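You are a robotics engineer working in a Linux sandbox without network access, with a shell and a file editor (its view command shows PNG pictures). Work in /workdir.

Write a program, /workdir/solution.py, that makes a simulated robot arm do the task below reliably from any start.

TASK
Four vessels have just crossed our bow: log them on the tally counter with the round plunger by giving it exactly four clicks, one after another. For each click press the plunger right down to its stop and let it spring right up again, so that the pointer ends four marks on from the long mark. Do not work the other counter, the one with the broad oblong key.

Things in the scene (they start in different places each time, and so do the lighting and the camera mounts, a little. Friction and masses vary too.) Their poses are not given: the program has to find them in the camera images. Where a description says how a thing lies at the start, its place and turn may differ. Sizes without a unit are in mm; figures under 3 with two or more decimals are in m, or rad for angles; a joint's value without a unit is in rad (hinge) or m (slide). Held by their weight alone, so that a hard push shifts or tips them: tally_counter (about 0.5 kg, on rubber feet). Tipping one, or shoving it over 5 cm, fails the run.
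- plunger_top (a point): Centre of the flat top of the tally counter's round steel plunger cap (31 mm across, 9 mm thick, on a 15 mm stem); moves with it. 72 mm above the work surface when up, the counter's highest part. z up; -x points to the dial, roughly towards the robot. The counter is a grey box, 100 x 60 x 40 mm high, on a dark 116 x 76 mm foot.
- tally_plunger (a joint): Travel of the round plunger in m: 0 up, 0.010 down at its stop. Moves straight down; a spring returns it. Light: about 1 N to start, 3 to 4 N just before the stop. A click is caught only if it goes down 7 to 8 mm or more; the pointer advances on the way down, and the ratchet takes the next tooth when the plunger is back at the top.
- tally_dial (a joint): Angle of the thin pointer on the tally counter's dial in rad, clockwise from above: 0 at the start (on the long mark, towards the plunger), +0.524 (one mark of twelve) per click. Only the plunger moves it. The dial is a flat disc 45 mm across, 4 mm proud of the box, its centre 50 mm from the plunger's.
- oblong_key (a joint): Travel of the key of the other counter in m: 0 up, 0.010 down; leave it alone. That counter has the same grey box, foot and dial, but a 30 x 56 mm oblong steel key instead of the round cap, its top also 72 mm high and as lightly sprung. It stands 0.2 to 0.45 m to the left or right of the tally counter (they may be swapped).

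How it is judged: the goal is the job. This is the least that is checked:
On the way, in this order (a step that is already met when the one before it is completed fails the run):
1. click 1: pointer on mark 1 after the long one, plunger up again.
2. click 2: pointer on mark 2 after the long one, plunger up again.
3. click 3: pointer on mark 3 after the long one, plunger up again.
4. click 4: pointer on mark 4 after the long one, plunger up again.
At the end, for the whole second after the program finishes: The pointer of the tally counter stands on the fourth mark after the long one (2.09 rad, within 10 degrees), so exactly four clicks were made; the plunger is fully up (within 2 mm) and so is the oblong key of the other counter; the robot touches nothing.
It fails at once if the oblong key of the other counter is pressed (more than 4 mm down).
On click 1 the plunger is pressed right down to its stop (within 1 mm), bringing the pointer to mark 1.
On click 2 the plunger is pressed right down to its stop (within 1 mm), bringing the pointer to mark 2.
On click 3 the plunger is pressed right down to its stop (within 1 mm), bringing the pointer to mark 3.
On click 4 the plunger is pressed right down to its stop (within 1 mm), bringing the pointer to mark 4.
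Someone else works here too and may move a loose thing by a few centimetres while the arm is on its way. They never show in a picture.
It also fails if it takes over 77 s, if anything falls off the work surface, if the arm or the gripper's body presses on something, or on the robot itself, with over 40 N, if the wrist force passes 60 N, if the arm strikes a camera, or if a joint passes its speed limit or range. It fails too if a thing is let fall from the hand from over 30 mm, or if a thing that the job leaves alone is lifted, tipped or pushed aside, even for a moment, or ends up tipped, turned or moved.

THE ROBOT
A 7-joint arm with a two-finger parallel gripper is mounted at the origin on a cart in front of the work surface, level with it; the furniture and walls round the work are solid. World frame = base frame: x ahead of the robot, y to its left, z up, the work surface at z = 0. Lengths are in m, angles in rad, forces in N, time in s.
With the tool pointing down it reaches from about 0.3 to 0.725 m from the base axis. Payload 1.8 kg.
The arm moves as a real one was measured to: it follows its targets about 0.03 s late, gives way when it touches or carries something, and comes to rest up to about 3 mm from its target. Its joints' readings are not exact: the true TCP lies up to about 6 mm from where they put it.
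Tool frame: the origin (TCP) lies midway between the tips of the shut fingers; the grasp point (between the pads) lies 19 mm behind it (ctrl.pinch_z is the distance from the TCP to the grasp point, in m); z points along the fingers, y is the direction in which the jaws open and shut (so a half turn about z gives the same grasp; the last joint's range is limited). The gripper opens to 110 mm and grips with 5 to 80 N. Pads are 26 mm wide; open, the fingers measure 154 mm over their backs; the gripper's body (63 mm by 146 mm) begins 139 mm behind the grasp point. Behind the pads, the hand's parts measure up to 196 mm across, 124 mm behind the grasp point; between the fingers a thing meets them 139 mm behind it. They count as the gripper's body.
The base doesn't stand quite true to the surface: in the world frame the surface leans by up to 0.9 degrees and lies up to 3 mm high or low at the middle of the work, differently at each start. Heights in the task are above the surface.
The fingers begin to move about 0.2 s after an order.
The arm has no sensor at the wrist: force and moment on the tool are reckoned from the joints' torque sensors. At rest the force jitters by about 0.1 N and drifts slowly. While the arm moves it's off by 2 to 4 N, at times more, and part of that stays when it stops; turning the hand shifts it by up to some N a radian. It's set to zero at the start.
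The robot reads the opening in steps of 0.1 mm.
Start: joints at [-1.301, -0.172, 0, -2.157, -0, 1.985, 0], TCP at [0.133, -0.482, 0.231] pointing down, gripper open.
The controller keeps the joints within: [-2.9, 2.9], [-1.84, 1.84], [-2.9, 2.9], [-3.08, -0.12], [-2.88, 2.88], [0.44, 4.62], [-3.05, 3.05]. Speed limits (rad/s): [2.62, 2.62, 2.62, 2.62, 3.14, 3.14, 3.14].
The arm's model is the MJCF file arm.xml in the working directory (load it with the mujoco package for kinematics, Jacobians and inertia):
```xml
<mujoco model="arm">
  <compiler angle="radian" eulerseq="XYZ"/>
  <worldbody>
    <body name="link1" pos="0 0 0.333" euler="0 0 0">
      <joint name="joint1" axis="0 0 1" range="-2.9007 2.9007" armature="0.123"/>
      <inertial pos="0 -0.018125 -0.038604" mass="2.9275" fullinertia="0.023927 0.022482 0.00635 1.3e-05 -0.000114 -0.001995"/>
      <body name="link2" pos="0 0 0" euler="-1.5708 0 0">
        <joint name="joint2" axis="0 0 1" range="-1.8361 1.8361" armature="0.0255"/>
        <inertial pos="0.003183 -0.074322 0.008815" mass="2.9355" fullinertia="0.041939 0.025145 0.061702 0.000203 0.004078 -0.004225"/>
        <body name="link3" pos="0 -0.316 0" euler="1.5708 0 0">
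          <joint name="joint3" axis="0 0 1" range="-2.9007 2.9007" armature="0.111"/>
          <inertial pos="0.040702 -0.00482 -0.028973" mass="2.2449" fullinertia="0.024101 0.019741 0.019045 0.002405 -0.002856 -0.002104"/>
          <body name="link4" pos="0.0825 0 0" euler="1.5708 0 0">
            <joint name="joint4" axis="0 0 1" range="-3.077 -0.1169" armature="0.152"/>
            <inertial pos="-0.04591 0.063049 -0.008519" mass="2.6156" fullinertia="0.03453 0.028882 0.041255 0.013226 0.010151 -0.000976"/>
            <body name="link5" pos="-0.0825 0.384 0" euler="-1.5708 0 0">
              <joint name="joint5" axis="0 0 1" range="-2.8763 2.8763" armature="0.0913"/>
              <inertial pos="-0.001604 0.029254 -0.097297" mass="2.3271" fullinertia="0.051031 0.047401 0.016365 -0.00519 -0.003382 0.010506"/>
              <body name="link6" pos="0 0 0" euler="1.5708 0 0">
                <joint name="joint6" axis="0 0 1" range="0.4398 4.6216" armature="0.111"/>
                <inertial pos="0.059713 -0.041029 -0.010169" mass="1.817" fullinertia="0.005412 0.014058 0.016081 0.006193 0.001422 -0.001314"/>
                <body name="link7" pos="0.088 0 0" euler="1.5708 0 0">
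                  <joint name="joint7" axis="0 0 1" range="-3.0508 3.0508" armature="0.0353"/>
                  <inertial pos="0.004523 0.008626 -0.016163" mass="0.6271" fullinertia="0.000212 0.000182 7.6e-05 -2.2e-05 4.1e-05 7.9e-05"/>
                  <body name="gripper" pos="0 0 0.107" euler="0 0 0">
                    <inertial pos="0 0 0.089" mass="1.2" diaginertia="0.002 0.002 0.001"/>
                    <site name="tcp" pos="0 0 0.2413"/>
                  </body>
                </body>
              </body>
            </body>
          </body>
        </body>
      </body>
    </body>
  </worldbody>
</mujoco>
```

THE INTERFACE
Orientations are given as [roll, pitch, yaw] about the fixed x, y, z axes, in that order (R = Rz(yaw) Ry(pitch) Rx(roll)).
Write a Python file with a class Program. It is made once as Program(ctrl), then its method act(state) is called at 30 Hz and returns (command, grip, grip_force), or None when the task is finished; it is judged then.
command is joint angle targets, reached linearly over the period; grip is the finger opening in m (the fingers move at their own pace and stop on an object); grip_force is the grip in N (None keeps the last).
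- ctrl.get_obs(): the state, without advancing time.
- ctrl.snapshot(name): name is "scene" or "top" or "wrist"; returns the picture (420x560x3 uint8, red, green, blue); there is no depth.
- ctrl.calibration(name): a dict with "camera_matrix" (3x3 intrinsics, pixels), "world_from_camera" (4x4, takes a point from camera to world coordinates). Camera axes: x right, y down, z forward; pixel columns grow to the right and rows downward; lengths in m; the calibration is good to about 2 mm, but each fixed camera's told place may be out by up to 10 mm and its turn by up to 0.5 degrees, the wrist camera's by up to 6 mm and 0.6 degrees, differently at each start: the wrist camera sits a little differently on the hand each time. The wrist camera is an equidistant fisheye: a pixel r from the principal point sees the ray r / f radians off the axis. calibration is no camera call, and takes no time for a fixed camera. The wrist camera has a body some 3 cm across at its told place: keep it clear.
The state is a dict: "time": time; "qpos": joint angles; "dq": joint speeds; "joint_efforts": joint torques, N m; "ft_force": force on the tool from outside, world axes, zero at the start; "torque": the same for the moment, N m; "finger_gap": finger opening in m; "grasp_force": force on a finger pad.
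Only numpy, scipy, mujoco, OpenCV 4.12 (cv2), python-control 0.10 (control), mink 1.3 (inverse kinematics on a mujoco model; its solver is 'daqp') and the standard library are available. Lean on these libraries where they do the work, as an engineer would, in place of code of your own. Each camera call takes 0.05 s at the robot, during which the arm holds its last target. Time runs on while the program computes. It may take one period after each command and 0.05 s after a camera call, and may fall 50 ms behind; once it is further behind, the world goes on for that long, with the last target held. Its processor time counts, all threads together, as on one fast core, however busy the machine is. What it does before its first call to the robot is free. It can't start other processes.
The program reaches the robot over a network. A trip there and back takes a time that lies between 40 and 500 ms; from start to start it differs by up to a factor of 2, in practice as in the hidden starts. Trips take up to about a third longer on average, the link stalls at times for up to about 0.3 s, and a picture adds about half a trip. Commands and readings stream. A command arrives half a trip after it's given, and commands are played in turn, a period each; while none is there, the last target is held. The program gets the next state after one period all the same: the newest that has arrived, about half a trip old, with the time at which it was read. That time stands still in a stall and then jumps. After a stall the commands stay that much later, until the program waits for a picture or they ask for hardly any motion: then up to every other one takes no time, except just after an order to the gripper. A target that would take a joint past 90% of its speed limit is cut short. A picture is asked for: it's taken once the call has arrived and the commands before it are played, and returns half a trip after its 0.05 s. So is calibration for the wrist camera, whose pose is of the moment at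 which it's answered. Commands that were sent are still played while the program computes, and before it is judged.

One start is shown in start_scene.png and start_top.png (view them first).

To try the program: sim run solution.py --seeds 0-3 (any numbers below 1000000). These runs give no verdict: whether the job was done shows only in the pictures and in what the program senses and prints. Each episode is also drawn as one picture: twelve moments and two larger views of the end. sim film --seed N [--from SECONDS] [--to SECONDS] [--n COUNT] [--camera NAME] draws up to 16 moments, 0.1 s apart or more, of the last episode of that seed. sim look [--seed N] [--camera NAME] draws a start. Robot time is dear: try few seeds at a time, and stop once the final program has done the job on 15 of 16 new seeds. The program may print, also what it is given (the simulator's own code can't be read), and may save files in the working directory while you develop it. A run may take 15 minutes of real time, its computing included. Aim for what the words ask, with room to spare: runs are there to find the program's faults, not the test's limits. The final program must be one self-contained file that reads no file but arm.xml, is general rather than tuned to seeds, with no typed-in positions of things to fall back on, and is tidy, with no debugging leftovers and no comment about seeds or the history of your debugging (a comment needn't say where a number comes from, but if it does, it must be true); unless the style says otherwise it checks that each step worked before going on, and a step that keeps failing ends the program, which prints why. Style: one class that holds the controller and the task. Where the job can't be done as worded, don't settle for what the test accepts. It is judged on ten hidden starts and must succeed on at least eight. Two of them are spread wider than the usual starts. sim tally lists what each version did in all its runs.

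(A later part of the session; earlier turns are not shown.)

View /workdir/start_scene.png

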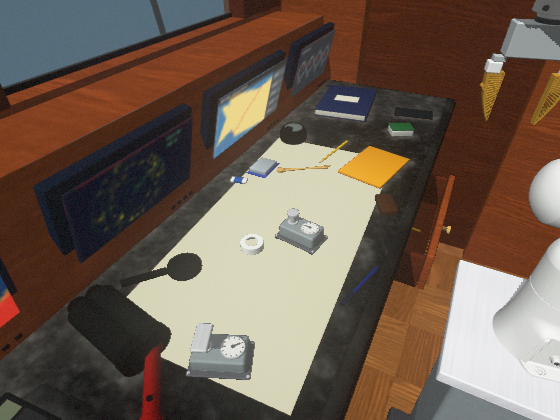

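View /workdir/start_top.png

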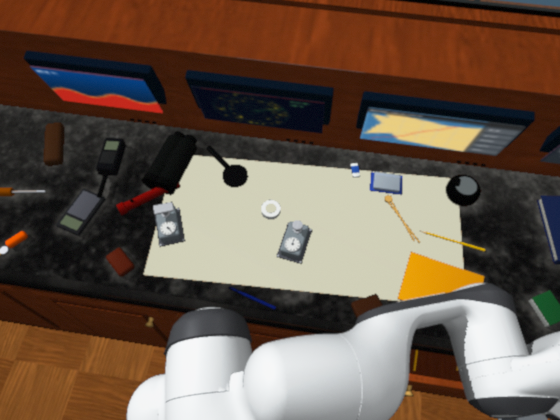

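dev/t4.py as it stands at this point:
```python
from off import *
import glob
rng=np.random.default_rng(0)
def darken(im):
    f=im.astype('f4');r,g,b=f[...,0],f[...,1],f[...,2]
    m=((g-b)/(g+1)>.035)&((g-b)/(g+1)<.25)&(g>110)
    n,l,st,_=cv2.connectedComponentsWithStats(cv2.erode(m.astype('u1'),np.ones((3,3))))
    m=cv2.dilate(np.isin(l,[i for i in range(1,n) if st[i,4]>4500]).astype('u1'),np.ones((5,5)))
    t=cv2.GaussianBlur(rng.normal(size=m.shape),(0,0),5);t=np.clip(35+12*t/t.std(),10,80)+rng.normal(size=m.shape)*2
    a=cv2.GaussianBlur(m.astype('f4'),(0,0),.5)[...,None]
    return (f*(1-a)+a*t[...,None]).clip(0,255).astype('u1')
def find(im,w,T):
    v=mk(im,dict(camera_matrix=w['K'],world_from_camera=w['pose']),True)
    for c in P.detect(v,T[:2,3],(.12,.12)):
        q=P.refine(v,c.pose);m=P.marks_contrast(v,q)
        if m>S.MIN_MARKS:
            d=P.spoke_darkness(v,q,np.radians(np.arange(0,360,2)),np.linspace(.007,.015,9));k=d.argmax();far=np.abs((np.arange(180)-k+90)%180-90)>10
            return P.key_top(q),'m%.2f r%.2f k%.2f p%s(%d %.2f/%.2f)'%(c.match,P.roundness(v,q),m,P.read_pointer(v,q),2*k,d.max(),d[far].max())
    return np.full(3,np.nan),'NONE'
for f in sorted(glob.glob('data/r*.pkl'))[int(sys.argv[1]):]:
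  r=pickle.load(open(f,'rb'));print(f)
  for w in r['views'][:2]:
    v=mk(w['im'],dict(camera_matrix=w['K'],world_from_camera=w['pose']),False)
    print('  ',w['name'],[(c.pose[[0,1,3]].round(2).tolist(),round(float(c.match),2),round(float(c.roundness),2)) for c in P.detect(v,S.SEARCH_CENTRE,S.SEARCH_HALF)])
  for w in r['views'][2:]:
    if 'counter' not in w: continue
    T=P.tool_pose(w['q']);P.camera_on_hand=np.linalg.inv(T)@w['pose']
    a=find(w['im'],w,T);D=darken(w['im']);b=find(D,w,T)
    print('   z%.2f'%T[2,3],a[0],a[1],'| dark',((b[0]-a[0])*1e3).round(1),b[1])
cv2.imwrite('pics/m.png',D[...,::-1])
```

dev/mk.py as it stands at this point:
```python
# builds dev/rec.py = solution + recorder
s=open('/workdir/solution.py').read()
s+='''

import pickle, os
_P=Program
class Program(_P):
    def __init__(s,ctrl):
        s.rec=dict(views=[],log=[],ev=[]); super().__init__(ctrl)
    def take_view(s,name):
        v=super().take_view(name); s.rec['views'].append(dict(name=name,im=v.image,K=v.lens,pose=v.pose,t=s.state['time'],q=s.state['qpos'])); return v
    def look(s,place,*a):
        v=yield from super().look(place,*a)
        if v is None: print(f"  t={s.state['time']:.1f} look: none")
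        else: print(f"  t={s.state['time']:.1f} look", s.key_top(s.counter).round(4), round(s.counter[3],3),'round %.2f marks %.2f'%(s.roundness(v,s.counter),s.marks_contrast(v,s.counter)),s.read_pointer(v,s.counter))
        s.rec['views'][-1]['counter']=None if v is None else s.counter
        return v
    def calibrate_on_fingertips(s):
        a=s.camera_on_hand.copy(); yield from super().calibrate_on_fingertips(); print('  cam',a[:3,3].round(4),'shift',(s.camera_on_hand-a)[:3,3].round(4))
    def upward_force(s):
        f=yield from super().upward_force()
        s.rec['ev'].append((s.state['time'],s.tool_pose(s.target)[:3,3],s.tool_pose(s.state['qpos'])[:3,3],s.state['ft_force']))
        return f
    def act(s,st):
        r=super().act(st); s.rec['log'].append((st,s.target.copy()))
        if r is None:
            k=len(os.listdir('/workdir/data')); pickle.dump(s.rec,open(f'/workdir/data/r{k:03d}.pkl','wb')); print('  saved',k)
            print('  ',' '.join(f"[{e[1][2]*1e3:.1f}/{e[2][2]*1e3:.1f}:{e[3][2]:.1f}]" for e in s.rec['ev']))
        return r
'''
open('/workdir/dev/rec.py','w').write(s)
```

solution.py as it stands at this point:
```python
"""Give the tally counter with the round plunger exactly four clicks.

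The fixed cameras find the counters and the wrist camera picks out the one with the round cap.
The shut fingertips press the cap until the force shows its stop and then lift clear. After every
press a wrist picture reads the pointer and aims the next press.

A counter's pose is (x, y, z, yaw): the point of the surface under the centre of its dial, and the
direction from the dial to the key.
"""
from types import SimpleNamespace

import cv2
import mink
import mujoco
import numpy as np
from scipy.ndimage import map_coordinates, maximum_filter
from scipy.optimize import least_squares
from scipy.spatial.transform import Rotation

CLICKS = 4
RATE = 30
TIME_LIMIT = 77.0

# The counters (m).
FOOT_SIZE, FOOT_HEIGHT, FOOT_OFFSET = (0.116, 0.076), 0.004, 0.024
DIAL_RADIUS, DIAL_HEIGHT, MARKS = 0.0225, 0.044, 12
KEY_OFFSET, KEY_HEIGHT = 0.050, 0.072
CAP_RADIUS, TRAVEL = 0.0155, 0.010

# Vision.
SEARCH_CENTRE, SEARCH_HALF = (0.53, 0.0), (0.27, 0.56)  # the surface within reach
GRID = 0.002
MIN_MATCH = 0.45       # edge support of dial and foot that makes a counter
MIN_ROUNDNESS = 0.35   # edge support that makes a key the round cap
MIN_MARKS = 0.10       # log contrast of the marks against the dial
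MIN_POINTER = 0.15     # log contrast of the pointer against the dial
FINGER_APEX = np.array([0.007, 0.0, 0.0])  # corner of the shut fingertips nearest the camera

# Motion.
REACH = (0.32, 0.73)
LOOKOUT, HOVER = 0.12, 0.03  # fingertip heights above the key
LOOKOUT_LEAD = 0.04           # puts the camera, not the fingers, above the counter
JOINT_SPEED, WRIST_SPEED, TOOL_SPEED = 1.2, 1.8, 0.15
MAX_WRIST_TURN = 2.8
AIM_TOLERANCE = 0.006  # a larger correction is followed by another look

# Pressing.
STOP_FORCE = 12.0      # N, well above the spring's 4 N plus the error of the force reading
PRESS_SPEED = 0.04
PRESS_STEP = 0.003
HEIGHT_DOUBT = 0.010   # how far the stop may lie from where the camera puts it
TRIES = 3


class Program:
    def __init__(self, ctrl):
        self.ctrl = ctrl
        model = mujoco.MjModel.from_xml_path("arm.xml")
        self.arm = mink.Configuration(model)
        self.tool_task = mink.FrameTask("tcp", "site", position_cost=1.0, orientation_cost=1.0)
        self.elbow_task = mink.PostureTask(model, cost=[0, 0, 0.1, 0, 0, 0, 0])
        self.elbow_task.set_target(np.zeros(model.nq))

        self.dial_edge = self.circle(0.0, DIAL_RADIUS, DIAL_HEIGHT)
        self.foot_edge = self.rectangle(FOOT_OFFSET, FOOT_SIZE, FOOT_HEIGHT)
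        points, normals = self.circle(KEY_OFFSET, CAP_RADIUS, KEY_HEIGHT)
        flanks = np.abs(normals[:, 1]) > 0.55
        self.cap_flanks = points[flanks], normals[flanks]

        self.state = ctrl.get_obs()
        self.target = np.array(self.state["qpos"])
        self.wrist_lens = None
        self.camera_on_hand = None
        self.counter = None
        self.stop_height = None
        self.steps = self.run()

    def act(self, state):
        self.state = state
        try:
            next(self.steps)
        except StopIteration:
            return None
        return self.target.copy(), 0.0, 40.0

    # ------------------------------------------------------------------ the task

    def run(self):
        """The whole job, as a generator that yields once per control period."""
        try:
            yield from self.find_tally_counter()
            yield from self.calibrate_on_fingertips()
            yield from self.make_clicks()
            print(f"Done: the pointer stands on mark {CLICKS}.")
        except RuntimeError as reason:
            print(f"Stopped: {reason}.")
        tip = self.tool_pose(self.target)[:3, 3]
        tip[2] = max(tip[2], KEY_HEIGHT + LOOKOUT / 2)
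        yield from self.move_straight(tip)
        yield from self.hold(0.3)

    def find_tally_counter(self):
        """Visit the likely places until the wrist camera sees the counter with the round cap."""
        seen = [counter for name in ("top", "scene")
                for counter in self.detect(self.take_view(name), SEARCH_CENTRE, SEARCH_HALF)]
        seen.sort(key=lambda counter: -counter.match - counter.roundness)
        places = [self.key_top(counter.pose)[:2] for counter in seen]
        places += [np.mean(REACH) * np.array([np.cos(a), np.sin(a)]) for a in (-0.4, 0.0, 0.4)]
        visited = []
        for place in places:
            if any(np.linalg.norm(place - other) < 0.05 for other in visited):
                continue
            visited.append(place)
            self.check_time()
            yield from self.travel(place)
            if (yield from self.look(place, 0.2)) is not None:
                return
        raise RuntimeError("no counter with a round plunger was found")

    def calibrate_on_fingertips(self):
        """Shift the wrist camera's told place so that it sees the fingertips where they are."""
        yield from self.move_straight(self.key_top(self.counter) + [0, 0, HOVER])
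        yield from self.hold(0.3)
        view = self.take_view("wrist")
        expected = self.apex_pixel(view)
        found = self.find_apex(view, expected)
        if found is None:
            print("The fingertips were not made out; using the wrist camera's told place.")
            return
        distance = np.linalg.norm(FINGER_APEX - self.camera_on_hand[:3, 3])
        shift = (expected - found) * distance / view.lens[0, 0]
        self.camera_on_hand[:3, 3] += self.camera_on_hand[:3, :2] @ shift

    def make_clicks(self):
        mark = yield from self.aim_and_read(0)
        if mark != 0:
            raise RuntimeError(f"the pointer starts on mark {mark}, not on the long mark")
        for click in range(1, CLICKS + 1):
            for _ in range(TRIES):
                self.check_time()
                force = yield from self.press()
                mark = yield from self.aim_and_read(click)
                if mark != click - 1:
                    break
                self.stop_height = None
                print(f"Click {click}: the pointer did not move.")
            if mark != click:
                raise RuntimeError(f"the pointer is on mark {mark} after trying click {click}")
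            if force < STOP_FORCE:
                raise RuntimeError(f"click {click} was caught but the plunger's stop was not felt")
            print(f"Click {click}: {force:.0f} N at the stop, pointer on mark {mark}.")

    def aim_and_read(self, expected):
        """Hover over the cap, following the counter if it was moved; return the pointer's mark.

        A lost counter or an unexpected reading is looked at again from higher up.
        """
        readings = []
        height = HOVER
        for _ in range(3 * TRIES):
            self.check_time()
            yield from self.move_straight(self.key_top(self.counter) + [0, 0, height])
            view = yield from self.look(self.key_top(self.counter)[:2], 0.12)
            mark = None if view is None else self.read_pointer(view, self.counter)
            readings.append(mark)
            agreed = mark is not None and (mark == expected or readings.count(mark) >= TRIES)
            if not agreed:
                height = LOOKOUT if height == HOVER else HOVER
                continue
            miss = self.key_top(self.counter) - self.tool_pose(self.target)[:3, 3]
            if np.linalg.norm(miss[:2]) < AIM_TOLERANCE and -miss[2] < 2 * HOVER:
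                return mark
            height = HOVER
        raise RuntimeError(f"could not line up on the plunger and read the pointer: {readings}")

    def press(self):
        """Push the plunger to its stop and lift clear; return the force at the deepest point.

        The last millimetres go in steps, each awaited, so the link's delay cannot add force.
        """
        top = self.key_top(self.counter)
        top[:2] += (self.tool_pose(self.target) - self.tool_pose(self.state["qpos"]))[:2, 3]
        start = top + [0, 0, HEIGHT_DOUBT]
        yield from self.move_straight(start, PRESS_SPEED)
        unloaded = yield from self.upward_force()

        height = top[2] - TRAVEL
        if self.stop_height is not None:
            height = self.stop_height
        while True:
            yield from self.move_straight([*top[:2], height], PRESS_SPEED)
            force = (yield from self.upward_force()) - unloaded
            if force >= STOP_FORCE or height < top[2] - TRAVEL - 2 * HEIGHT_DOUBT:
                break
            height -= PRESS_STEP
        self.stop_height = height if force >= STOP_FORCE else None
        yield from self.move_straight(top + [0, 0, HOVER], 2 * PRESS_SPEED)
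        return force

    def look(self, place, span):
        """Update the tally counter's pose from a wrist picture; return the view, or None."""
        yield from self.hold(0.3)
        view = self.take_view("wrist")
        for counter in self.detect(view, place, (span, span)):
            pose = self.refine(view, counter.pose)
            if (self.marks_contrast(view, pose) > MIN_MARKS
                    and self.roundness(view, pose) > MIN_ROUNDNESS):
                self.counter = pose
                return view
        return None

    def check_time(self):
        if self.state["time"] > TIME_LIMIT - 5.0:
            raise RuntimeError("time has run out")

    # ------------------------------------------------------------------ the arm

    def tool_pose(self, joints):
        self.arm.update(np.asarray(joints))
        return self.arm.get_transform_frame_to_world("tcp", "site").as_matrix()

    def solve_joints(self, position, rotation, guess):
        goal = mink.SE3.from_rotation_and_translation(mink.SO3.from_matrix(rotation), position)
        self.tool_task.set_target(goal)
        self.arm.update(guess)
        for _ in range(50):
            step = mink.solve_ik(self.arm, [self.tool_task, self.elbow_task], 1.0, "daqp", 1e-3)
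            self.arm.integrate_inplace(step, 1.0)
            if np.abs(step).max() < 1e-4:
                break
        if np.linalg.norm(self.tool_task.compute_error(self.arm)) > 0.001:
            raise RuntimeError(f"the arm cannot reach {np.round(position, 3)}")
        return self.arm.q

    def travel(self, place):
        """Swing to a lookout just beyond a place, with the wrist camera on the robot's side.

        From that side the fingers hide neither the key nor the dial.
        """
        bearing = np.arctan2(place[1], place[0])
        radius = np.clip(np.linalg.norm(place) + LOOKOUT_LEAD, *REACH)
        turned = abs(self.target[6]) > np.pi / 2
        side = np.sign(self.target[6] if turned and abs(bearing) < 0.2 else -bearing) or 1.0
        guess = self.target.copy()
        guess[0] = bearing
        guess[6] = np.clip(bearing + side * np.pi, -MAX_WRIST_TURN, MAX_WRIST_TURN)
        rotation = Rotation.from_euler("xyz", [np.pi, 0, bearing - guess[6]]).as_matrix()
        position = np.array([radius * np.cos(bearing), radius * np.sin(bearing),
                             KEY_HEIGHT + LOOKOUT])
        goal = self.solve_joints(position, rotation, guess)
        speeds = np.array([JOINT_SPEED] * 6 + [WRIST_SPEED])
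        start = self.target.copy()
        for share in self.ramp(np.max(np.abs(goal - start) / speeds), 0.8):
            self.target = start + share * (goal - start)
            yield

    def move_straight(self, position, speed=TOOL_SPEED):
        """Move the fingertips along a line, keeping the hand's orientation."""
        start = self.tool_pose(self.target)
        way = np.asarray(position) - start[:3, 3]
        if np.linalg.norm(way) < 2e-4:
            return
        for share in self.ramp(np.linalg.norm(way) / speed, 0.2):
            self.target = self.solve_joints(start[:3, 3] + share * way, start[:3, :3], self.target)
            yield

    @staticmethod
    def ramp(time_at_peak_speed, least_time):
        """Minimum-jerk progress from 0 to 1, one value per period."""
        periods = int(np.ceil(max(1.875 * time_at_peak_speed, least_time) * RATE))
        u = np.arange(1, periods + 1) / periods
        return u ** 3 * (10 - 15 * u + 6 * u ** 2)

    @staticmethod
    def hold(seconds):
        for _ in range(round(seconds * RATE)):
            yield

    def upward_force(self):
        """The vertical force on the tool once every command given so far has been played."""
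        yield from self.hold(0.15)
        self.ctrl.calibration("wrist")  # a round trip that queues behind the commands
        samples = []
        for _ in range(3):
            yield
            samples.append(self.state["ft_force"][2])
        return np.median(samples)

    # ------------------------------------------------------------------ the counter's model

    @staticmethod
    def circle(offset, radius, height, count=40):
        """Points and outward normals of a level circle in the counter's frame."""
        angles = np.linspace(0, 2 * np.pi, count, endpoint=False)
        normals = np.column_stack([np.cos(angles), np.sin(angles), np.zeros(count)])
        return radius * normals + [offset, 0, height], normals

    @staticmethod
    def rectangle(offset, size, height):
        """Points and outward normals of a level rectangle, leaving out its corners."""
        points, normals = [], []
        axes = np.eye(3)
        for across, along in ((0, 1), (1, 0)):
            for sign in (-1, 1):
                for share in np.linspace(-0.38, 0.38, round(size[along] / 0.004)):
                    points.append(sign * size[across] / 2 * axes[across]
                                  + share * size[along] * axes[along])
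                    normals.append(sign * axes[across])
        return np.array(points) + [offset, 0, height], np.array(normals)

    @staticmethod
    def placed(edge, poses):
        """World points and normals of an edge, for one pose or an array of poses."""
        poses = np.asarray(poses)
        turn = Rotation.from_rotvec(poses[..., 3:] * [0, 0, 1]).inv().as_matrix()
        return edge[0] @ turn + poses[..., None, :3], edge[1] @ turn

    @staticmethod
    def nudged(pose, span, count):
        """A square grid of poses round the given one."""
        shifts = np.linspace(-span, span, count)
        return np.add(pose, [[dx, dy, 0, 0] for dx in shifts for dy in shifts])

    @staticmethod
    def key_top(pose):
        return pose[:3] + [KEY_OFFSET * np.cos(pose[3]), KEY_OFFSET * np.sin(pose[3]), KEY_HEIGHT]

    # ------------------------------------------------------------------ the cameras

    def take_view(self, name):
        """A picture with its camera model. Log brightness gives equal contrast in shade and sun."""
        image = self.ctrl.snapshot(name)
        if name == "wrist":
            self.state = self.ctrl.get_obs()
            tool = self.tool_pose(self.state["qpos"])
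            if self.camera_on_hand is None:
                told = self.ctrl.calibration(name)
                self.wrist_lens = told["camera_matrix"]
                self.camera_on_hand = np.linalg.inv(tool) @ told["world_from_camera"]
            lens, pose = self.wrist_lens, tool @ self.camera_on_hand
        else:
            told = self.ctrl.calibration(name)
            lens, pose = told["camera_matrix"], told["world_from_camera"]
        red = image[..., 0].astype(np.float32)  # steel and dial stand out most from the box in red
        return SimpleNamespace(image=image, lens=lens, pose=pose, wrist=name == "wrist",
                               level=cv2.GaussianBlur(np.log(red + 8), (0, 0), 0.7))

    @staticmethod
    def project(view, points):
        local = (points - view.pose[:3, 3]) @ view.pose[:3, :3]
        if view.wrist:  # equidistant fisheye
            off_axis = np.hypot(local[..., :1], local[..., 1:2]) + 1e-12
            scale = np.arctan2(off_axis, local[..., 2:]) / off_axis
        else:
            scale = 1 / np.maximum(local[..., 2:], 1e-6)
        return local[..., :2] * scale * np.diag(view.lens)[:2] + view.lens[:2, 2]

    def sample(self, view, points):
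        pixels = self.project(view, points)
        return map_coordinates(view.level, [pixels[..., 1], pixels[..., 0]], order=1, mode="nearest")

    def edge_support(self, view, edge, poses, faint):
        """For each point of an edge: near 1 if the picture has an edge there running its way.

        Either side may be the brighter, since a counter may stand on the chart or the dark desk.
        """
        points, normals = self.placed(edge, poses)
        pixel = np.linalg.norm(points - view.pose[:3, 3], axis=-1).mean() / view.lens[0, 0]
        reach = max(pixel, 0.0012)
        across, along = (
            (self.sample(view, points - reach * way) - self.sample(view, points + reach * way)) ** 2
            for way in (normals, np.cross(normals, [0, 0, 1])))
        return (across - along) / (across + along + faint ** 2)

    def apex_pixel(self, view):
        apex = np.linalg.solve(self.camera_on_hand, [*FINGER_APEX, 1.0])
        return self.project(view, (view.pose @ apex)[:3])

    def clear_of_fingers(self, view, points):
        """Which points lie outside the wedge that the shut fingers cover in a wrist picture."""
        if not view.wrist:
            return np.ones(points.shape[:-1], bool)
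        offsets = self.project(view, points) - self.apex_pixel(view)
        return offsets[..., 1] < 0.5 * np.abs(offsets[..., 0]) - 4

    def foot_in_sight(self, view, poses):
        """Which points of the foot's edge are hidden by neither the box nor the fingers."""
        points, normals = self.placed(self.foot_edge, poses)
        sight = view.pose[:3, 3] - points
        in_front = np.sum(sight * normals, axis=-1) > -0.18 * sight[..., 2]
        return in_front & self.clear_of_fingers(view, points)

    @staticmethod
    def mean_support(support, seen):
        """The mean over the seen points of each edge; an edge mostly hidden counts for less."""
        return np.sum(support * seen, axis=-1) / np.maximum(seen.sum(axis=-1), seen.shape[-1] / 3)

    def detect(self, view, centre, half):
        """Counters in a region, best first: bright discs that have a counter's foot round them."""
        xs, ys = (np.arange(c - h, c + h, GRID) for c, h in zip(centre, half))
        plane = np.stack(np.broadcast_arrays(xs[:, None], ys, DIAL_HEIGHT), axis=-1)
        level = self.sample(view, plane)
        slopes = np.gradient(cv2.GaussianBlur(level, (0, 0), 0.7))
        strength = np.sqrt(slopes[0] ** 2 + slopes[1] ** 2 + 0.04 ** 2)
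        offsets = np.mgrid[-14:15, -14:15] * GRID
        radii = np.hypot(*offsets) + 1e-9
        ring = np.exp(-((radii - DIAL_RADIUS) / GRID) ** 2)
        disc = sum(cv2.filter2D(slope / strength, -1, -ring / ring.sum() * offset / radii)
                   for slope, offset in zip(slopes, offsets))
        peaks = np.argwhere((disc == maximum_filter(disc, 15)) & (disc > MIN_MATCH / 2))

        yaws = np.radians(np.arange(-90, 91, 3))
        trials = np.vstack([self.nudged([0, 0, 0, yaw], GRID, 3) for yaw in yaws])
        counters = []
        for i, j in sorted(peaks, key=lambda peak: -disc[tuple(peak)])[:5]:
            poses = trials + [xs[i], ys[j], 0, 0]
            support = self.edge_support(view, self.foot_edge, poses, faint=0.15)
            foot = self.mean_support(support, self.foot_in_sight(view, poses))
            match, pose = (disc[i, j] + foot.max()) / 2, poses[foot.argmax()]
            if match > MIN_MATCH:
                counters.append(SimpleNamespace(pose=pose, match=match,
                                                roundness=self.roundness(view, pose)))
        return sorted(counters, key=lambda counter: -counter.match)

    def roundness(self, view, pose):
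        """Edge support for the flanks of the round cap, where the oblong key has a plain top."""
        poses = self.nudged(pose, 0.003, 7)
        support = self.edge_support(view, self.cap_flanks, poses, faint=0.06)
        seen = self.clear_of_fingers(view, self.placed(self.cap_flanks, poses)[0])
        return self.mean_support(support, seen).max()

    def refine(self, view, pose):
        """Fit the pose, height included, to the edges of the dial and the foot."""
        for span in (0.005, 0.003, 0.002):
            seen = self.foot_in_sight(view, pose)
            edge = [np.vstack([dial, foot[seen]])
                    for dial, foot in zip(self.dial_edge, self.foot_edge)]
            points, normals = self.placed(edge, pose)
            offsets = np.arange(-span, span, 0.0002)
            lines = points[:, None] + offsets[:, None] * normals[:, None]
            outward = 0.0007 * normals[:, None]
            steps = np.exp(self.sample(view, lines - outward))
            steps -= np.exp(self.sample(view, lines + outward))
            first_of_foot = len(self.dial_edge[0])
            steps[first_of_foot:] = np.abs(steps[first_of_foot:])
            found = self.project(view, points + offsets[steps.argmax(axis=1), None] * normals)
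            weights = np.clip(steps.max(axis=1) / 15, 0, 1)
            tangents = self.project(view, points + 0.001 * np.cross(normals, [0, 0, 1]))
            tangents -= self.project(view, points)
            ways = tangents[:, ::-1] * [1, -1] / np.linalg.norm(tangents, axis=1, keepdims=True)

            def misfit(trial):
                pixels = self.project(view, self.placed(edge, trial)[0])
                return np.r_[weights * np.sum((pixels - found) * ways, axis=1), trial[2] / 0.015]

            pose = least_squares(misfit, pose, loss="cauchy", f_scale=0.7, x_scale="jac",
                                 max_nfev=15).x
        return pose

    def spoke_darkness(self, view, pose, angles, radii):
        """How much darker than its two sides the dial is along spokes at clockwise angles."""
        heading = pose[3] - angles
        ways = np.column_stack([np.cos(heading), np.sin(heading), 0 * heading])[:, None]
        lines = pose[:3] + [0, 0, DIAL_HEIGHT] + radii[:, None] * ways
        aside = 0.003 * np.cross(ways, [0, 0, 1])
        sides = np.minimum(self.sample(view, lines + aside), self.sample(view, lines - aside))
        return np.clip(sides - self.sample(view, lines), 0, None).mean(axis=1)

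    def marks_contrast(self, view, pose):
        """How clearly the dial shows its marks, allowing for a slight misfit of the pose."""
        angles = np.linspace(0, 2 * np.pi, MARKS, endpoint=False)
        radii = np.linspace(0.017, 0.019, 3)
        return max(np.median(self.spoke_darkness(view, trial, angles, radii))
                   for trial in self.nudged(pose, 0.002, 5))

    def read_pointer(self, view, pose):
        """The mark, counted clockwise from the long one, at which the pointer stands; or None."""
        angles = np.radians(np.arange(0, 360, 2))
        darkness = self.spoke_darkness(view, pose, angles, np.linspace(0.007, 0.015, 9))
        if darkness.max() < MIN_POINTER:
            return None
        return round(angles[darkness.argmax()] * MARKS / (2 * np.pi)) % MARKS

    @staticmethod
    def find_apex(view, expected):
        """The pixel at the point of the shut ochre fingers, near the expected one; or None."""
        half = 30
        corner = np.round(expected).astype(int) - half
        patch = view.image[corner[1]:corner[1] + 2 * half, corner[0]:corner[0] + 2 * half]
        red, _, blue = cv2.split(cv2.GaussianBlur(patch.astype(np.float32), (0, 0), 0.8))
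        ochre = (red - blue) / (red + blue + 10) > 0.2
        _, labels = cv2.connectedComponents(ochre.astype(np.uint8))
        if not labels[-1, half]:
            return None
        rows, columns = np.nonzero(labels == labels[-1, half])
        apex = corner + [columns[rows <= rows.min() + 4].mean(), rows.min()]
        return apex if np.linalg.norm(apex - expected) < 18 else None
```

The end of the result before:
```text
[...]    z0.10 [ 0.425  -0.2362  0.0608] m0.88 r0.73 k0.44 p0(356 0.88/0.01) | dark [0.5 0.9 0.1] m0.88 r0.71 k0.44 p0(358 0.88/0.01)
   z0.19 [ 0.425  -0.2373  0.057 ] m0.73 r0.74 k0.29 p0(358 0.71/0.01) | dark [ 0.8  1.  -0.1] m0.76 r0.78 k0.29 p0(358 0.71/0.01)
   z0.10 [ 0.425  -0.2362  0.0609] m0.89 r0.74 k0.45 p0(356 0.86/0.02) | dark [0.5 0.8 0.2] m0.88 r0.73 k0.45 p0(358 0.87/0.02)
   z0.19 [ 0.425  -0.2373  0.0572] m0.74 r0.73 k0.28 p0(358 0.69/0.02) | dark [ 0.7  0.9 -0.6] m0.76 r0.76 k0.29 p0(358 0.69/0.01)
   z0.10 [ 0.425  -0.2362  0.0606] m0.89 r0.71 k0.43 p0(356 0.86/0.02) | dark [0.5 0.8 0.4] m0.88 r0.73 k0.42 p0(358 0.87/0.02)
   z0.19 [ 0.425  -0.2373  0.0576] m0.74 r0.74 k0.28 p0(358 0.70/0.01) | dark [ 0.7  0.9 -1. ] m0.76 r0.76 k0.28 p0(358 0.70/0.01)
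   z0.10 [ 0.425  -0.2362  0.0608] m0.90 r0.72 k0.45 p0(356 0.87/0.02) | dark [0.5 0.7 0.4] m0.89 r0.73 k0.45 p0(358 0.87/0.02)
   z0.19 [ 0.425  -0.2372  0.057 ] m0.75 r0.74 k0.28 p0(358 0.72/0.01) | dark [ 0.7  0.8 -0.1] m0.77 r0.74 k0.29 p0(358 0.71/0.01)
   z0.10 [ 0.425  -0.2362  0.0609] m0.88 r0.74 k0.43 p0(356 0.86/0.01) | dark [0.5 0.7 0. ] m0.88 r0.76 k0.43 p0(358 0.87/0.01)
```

```bash
cd /workdir; python - <<'E'
s=open('solution.py').read()
def rep(a,b):
    global s
    assert s.count(a)==1,a
    s=s.replace(a,b)
rep('''    def key_top(pose):
        return pose[:3] + [KEY_OFFSET * np.cos(pose[3]), KEY_OFFSET * np.sin(pose[3]), KEY_HEIGHT]
''','''    def key_place(pose):
        return pose[:2] + KEY_OFFSET * np.array([np.cos(pose[3]), np.sin(pose[3])])
''')
rep("LOOKOUT, HOVER = 0.12, 0.03  # fingertip heights above the key\n","LOOKOUT = KEY_HEIGHT + 0.12   # fingertip heights\nHOVER = KEY_HEIGHT + 0.032\n")
rep("HEIGHT_DOUBT = 0.010   # how far the stop may lie from where the camera puts it","HEIGHT_DOUBT = 0.015   # of the surface under the counter, as the arm reads it")
rep('''        tip = self.tool_pose(self.target)[:3, 3]
        tip[2] = max(tip[2], KEY_HEIGHT + LOOKOUT / 2)
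        yield from self.move_straight(tip)
''','''        yield from self.move_straight(self.tool_pose(self.target)[:2, 3], LOOKOUT)
''')
rep("self.key_top(counter.pose)[:2]","self.key_place(counter.pose)")
rep("self.move_straight(self.key_top(self.counter) + [0, 0, HOVER])","self.move_straight(self.key_place(self.counter), HOVER)")
a=s.index('            yield from self.move_straight(self.key_top(self.counter) + [0, 0, height])'); b=s.index('    def look(')
s=s[:a]+'''            place = self.key_place(self.counter)
            yield from self.move_straight(place, height)
            view = yield from self.look(place, 0.12)
            mark = None if view is None else self.read_pointer(view, self.counter)
            readings.append(mark)
            agreed = mark is not None and (mark == expected or readings.count(mark) >= TRIES)
            miss = np.linalg.norm(self.key_place(self.counter) - place)
            if agreed and height == HOVER and miss < AIM_TOLERANCE:
                return mark
            height = LOOKOUT if height == HOVER and not agreed else HOVER
        raise RuntimeError(f"could not line up on the plunger and read the pointer: {readings}")

    def press(self):
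        """Push the plunger to its stop and lift clear; return the force at the deepest point.

        The last millimetres go in steps, each awaited, so the link's delay cannot add force.
        """
        lag = self.tool_pose(self.target) - self.tool_pose(self.state["qpos"])
        place = self.key_place(self.counter) + lag[:2, 3]
        yield from self.move_straight(place, KEY_HEIGHT + HEIGHT_DOUBT, PRESS_SPEED)
        unloaded = yield from self.upward_force()

        height = KEY_HEIGHT - TRAVEL if self.press_height is None else self.press_height
        while True:
            yield from self.move_straight(place, height, PRESS_SPEED)
            force = (yield from self.upward_force()) - unloaded
            if force >= STOP_FORCE or height < KEY_HEIGHT - TRAVEL - HEIGHT_DOUBT - ARM_GIVE:
                break
            height -= PRESS_STEP
        self.press_height = height
        yield from self.move_straight(place, HOVER, 2 * PRESS_SPEED)
        return force

'''+s[b:]
s=s.replace("stop_height","press_height")
rep("TRIES = 3","ARM_GIVE = 0.008       # how far the arm yields under STOP_FORCE\nTRIES = 3")
rep('''        position = np.array([radius * np.cos(bearing), radius * np.sin(bearing),
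                             KEY_HEIGHT + LOOKOUT])
''','''        position = np.array([radius * np.cos(bearing), radius * np.sin(bearing), LOOKOUT])
''')
rep("def move_straight(self, position, speed=TOOL_SPEED):","def move_straight(self, place, height, speed=TOOL_SPEED):")
rep("np.asarray(position) - start[:3, 3]","np.append(place, height) - start[:3, 3]")
rep("for span in (0.005, 0.003, 0.002):","limits = np.array([np.inf, np.inf, HEIGHT_DOUBT, np.inf])\n        for span in (0.004, 0.0025, 0.002):")
rep("return np.r_[weights * np.sum((pixels - found) * ways, axis=1), trial[2] / 0.015]","return weights * np.sum((pixels - found) * ways, axis=1)")
rep('''            pose = least_squares(misfit, pose, loss="cauchy", f_scale=0.7, x_scale="jac",
                                 max_nfev=15).x''','''            pose = least_squares(misfit, pose, bounds=(-limits, limits), loss="cauchy",
                                 f_scale=0.7, x_scale="jac", max_nfev=15).x''')
open('solution.py','w').write(s)
E
sed -i 's/P.key_top(q)/np.r_[P.key_place(q),q[2]]/' dev/t*.py; sed -i 's/s.key_top(s.counter)/np.r_[s.key_place(s.counter),s.counter[2]]/' dev/mk.py
python dev/t4.py 2 | grep -v -E 'top|scene' | cut -c1-140 | head -24; python dev/mk.py; sim run dev/rec.py --seeds 7-10
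```

```text
data/r004.pkl
   z0.19 [ 0.4654  0.124  -0.0113] m0.94 r0.85 k0.28 p0(356 0.67/0.02) | dark [ 0.9  0.3 -3.7] m0.64 r0.84 k0.26 p0(358 0.69/0.02)
   z0.09 [ 0.4695  0.1264 -0.008 ] m0.94 r0.84 k0.45 p0(354 0.81/0.02) | dark [nan nan nan] NONE
   z0.10 [ 0.4693  0.1263 -0.0085] m0.94 r0.85 k0.45 p1(22 0.73/0.13) | dark [nan nan nan] NONE
   z0.10 [ 0.4693  0.1263 -0.0086] m0.93 r0.85 k0.46 p2(54 0.69/0.13) | dark [ 1.1  0.4 -6.4] m0.61 r0.84 k0.36 p2(58 0.78/0.14)
   z0.10 [ 0.4693  0.1263 -0.0083] m0.94 r0.85 k0.48 p3(86 0.69/0.13) | dark [ 1.6  0.9 -6.7] m0.63 r0.85 k0.39 p3(90 0.78/0.15)
   z0.09 [ 0.4693  0.1263 -0.0088] m0.93 r0.83 k0.47 p4(118 0.68/0.14) | dark [nan nan nan] NONE
data/r005.pkl
   z0.19 [ 0.6051 -0.1782  0.0013] m0.90 r0.36 k0.32 p0(358 0.62/0.01) | dark [  1.7  -0.6 -16.3] m0.59 r0.36 k0.29 p0(358 0.62/0.01)
   z0.10 [ 0.6112 -0.176   0.0028] m0.90 r0.75 k0.47 p0(356 0.77/0.02) | dark [nan nan nan] NONE
   z0.10 [ 0.6111 -0.1759  0.0027] m0.91 r0.63 k0.45 p0(358 0.76/0.02) | dark [  0.8   2.8 -17.4] m0.66 r0.58 k0.19 p0(4 0.78/0.01)
   z0.10 [ 0.6111 -0.1761  0.0025] m0.90 r0.64 k0.43 p1(24 0.67/0.14) | dark [  0.9   2.6 -17.5] m0.59 r0.55 k0.20 p1(30 0.74/0.08)
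   z0.10 [ 0.6111 -0.176   0.0026] m0.90 r0.67 k0.44 p2(54 0.51/0.13) | dark [  0.7   2.6 -16.6] m0.65 r0.60 k0.19 p2(58 0.60/0.08)
   z0.10 [ 0.6112 -0.1761  0.0029] m0.90 r0.64 k0.44 p3(86 0.67/0.15) | dark [  1.4  -2.6 -17.9] m0.62 r0.55 k0.18 p3(84 0.76/0.08)
   z0.10 [ 0.6112 -0.176   0.0027] m0.90 r0.65 k0.43 p4(118 0.66/0.14) | dark [  0.8   2.9 -17.4] m0.62 r0.57 k0.14 p4(120 0.75/0.09)
data/r006.pkl
   z0.19 [0.5978 0.1131 0.002 ] m0.88 r0.84 k0.36 p0(4 0.68/0.01) | dark [  0.8  -0.3 -14.5] m0.70 r0.91 k0.34 p0(4 0.70/0.01)
   z0.10 [0.5984 0.1129 0.003 ] m0.89 r0.81 k0.53 p0(6 0.78/0.02) | dark [  0.5  -1.9 -18. ] m0.63 r0.90 k0.35 p0(358 0.80/0.01)
   z0.10 [0.5984 0.1129 0.0031] m0.88 r0.76 k0.51 p1(32 0.79/0.22) | dark [  0.6  -1.6 -18.1] m0.66 r0.90 k0.37 p1(24 0.81/0.11)
   z0.10 [0.5984 0.1129 0.0031] m0.89 r0.82 k0.52 p2(60 0.75/0.22) | dark [  0.4  -1.9 -18.1] m0.69 r0.86 k0.36 p2(54 0.74/0.10)
   z0.10 [0.5984 0.1129 0.0034] m0.89 r0.83 k0.49 p3(88 0.79/0.22) | dark [  0.5  -1.9 -18.4] m0.69 r0.89 k0.36 p3(86 0.75/0.10)
   z0.10 [0.5984 0.1129 0.0031] m0.89 r0.84 k0.51 p4(116 0.78/0.23) | dark [  0.5  -1.7 -18.1] m0.64 r0.86 k0.36 p4(116 0.73/0.12)
data/r007.pkl
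   z0.19 [0.5202 0.0966 0.0108] m0.85 r0.74 k0.37 p0(0 0.63/0.01) | dark [ -0.5  -0.7 -12.3] m0.68 r0.82 k0.36 p0(2 0.62/0.01)
seed 7: ran (38.75 s, 0.98 s of it while the program computed)
  peaks (forces smoothed over 0.04 s; joint_speed as a share of its limit): {'wrist_N': 19.7, 'joint_speed': 0.58}
  printed:
      t=5.0 look [ 0.4217 -0.2405 -0.0006] -0.69 round 0.69 marks 0.31 0
      cam [ 0.0731  0.0017 -0.2211] shift [-0.004   0.0026 -0.0009]
      t=8.7 look [ 0.425  -0.2363 -0.0114] -0.696 round 0.71 marks 0.39 0
      t=16.3 look [ 0.4249 -0.2364 -0.0115] -0.698 round 0.62 marks 0.42 1
    Click 1: 13 N at the stop, pointer on mark 1.
      t=23.1 look [ 0.425  -0.2363 -0.0116] -0.695 round 0.59 marks 0.42 2
    Click 2: 19 N at the stop, pointer on mark 2.
      t=29.3 look [ 0.4249 -0.2364 -0.0117] -0.696 round 0.63 marks 0.39 3
    Click 3: 18 N at the stop, pointer on mark 3.
      t=35.5 look [ 0.425  -0.2363 -0.0117] -0.694 round 0.60 marks 0.45 4
    Click 4: 18 N at the stop, pointer on mark 4.
    Done: the pointer stands on mark 4.
      saved 13
       [87.0/87.2:1.4] [62.0/63.3:3.6] [59.0/62.5:9.9] [56.0/62.1:14.3] [87.0/87.2:0.8] [56.0/62.2:12.6] [53.0/61.6:19.7] [87.0/86.7:0.3] [53.0/61.7:18.6] [87.0/86.8:0.8] [53.0/61.7:19.2]
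seed 8: ran (37.23 s, 0.94 s of it while the program computed)
  peaks (forces smoothed over 0.04 s; joint_speed as a share of its limit): {'wrist_N': 15.29, 'joint_speed': 0.57}
  printed:
      t=5.2 look [0.5799 0.2025 0.0038] 0.293 round 0.93 marks 0.34 0
      cam [ 0.0731  0.0017 -0.2211] shift [-0.0027  0.0028 -0.0006]
      t=8.7 look [5.821e-01 2.054e-01 5.000e-04] 0.296 round 0.94 marks 0.46 0
      t=16.1 look [ 5.820e-01  2.055e-01 -2.000e-04] 0.302 round 0.92 marks 0.46 1
    Click 1: 15 N at the stop, pointer on mark 1.
      t=22.1 look [5.820e-01 2.055e-01 4.000e-04] 0.298 round 0.88 marks 0.42 2
    Click 2: 15 N at the stop, pointer on mark 2.
      t=28.0 look [0.582  0.2055 0.    ] 0.3 round 0.91 marks 0.45 3
    Click 3: 15 N at the stop, pointer on mark 3.
      t=33.9 look [5.820e-01 2.054e-01 4.000e-04] 0.297 round 0.90 marks 0.43 4
    Click 4: 13 N at the stop, pointer on mark 4.
    Done: the pointer stands on mark 4.
      saved 14
       [87.0/86.9:0.9] [62.0/64.9:6.5] [59.0/64.5:11.0] [56.0/64.0:15.7] [87.0/86.9:0.0] [56.0/64.1:15.3] [87.0/86.6:0.1] [56.0/64.1:15.3] [87.0/87.1:0.5] [56.0/64.1:14.0]
seed 9: ran (34.97 s, 0.95 s of it while the program computed)
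  peaks (forces smoothed over 0.04 s; joint_speed as a share of its limit): {'wrist_N': 15.78, 'joint_speed': 0.57}
  printed:
      t=4.8 look [ 0.5718 -0.0913  0.0044] 0.252 round 0.67 marks 0.24 0
      cam [ 0.0731  0.0017 -0.2211] shift [-0.004  -0.0017 -0.0009]
      t=8.0 look [ 0.5768 -0.0914  0.0048] 0.257 round 0.52 marks 0.38 0
      t=14.9 look [ 0.5766 -0.0916  0.0048] 0.255 round 0.63 marks 0.40 1
    Click 1: 15 N at the stop, pointer on mark 1.
      t=20.6 look [ 0.5767 -0.0916  0.0045] 0.255 round 0.55 marks 0.39 2
    Click 2: 16 N at the stop, pointer on mark 2.
      t=26.2 look [ 0.5766 -0.0916  0.0046] 0.255 round 0.61 marks 0.38 3
    Click 3: 15 N at the stop, pointer on mark 3.
      t=31.8 look [ 0.5767 -0.0915  0.0045] 0.254 round 0.56 marks 0.38 4
    Click 4: 13 N at the stop, pointer on mark 4.
    Done: the pointer stands on mark 4.
      saved 12
       [87.0/86.8:0.7] [62.0/64.8:6.4] [59.0/64.4:10.3] [56.0/64.0:15.4] [87.0/87.0:0.0] [56.0/64.0:16.2] [87.0/87.0:-0.7] [56.0/64.0:14.2] [87.0/87.0:0.5] [56.0/64.0:13.6]
seed 10: ran (33.22 s, 1.14 s of it while the program computed)
  peaks (forces smoothed over 0.04 s; joint_speed as a share of its limit): {'wrist_N': 13.85, 'joint_speed': 0.56}
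  printed:
      t=4.5 look [0.6218 0.1151 0.0021] -0.023 round 0.88 marks 0.31 0
      cam [ 0.0731  0.0017 -0.2211] shift [-0.0027  0.0054 -0.0006]
      t=7.5 look [0.6252 0.1211 0.0018] -0.024 round 0.85 marks 0.51 0
      t=8.5 look [0.6251 0.1212 0.0023] -0.024 round 0.85 marks 0.55 0
      t=14.4 look [0.6252 0.1212 0.002 ] -0.022 round 0.88 marks 0.53 1
    Click 1: 14 N at the stop, pointer on mark 1.
      t=19.6 look [0.6251 0.1212 0.0023] -0.022 round 0.87 marks 0.50 2
    Click 2: 14 N at the stop, pointer on mark 2.
      t=24.9 look [0.6251 0.1212 0.0022] -0.023 round 0.87 marks 0.52 3
    Click 3: 13 N at the stop, pointer on mark 3.
      t=30.1 look [0.6251 0.1212 0.0025] -0.024 round 0.86 marks 0.51 4
    Click 4: 13 N at the stop, pointer on mark 4.
    Done: the pointer stands on mark 4.
      saved 11
       [87.0/86.9:0.4] [62.0/66.9:9.1] [59.0/66.4:14.3] [87.0/86.9:0.2] [59.0/66.5:13.9] [87.0/86.7:0.9] [59.0/66.5:13.7] [87.0/87.0:0.8] [59.0/66.5:13.5]
seed 7 drawn, picture: /workdir/pics/film_15_7.png
seed 8 drawn, picture: /workdir/pics/film_15_8.png
seed 9 drawn, picture: /workdir/pics/film_15_9.png
seed 10 drawn, picture: /workdir/pics/film_15_10.png
4 run
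```

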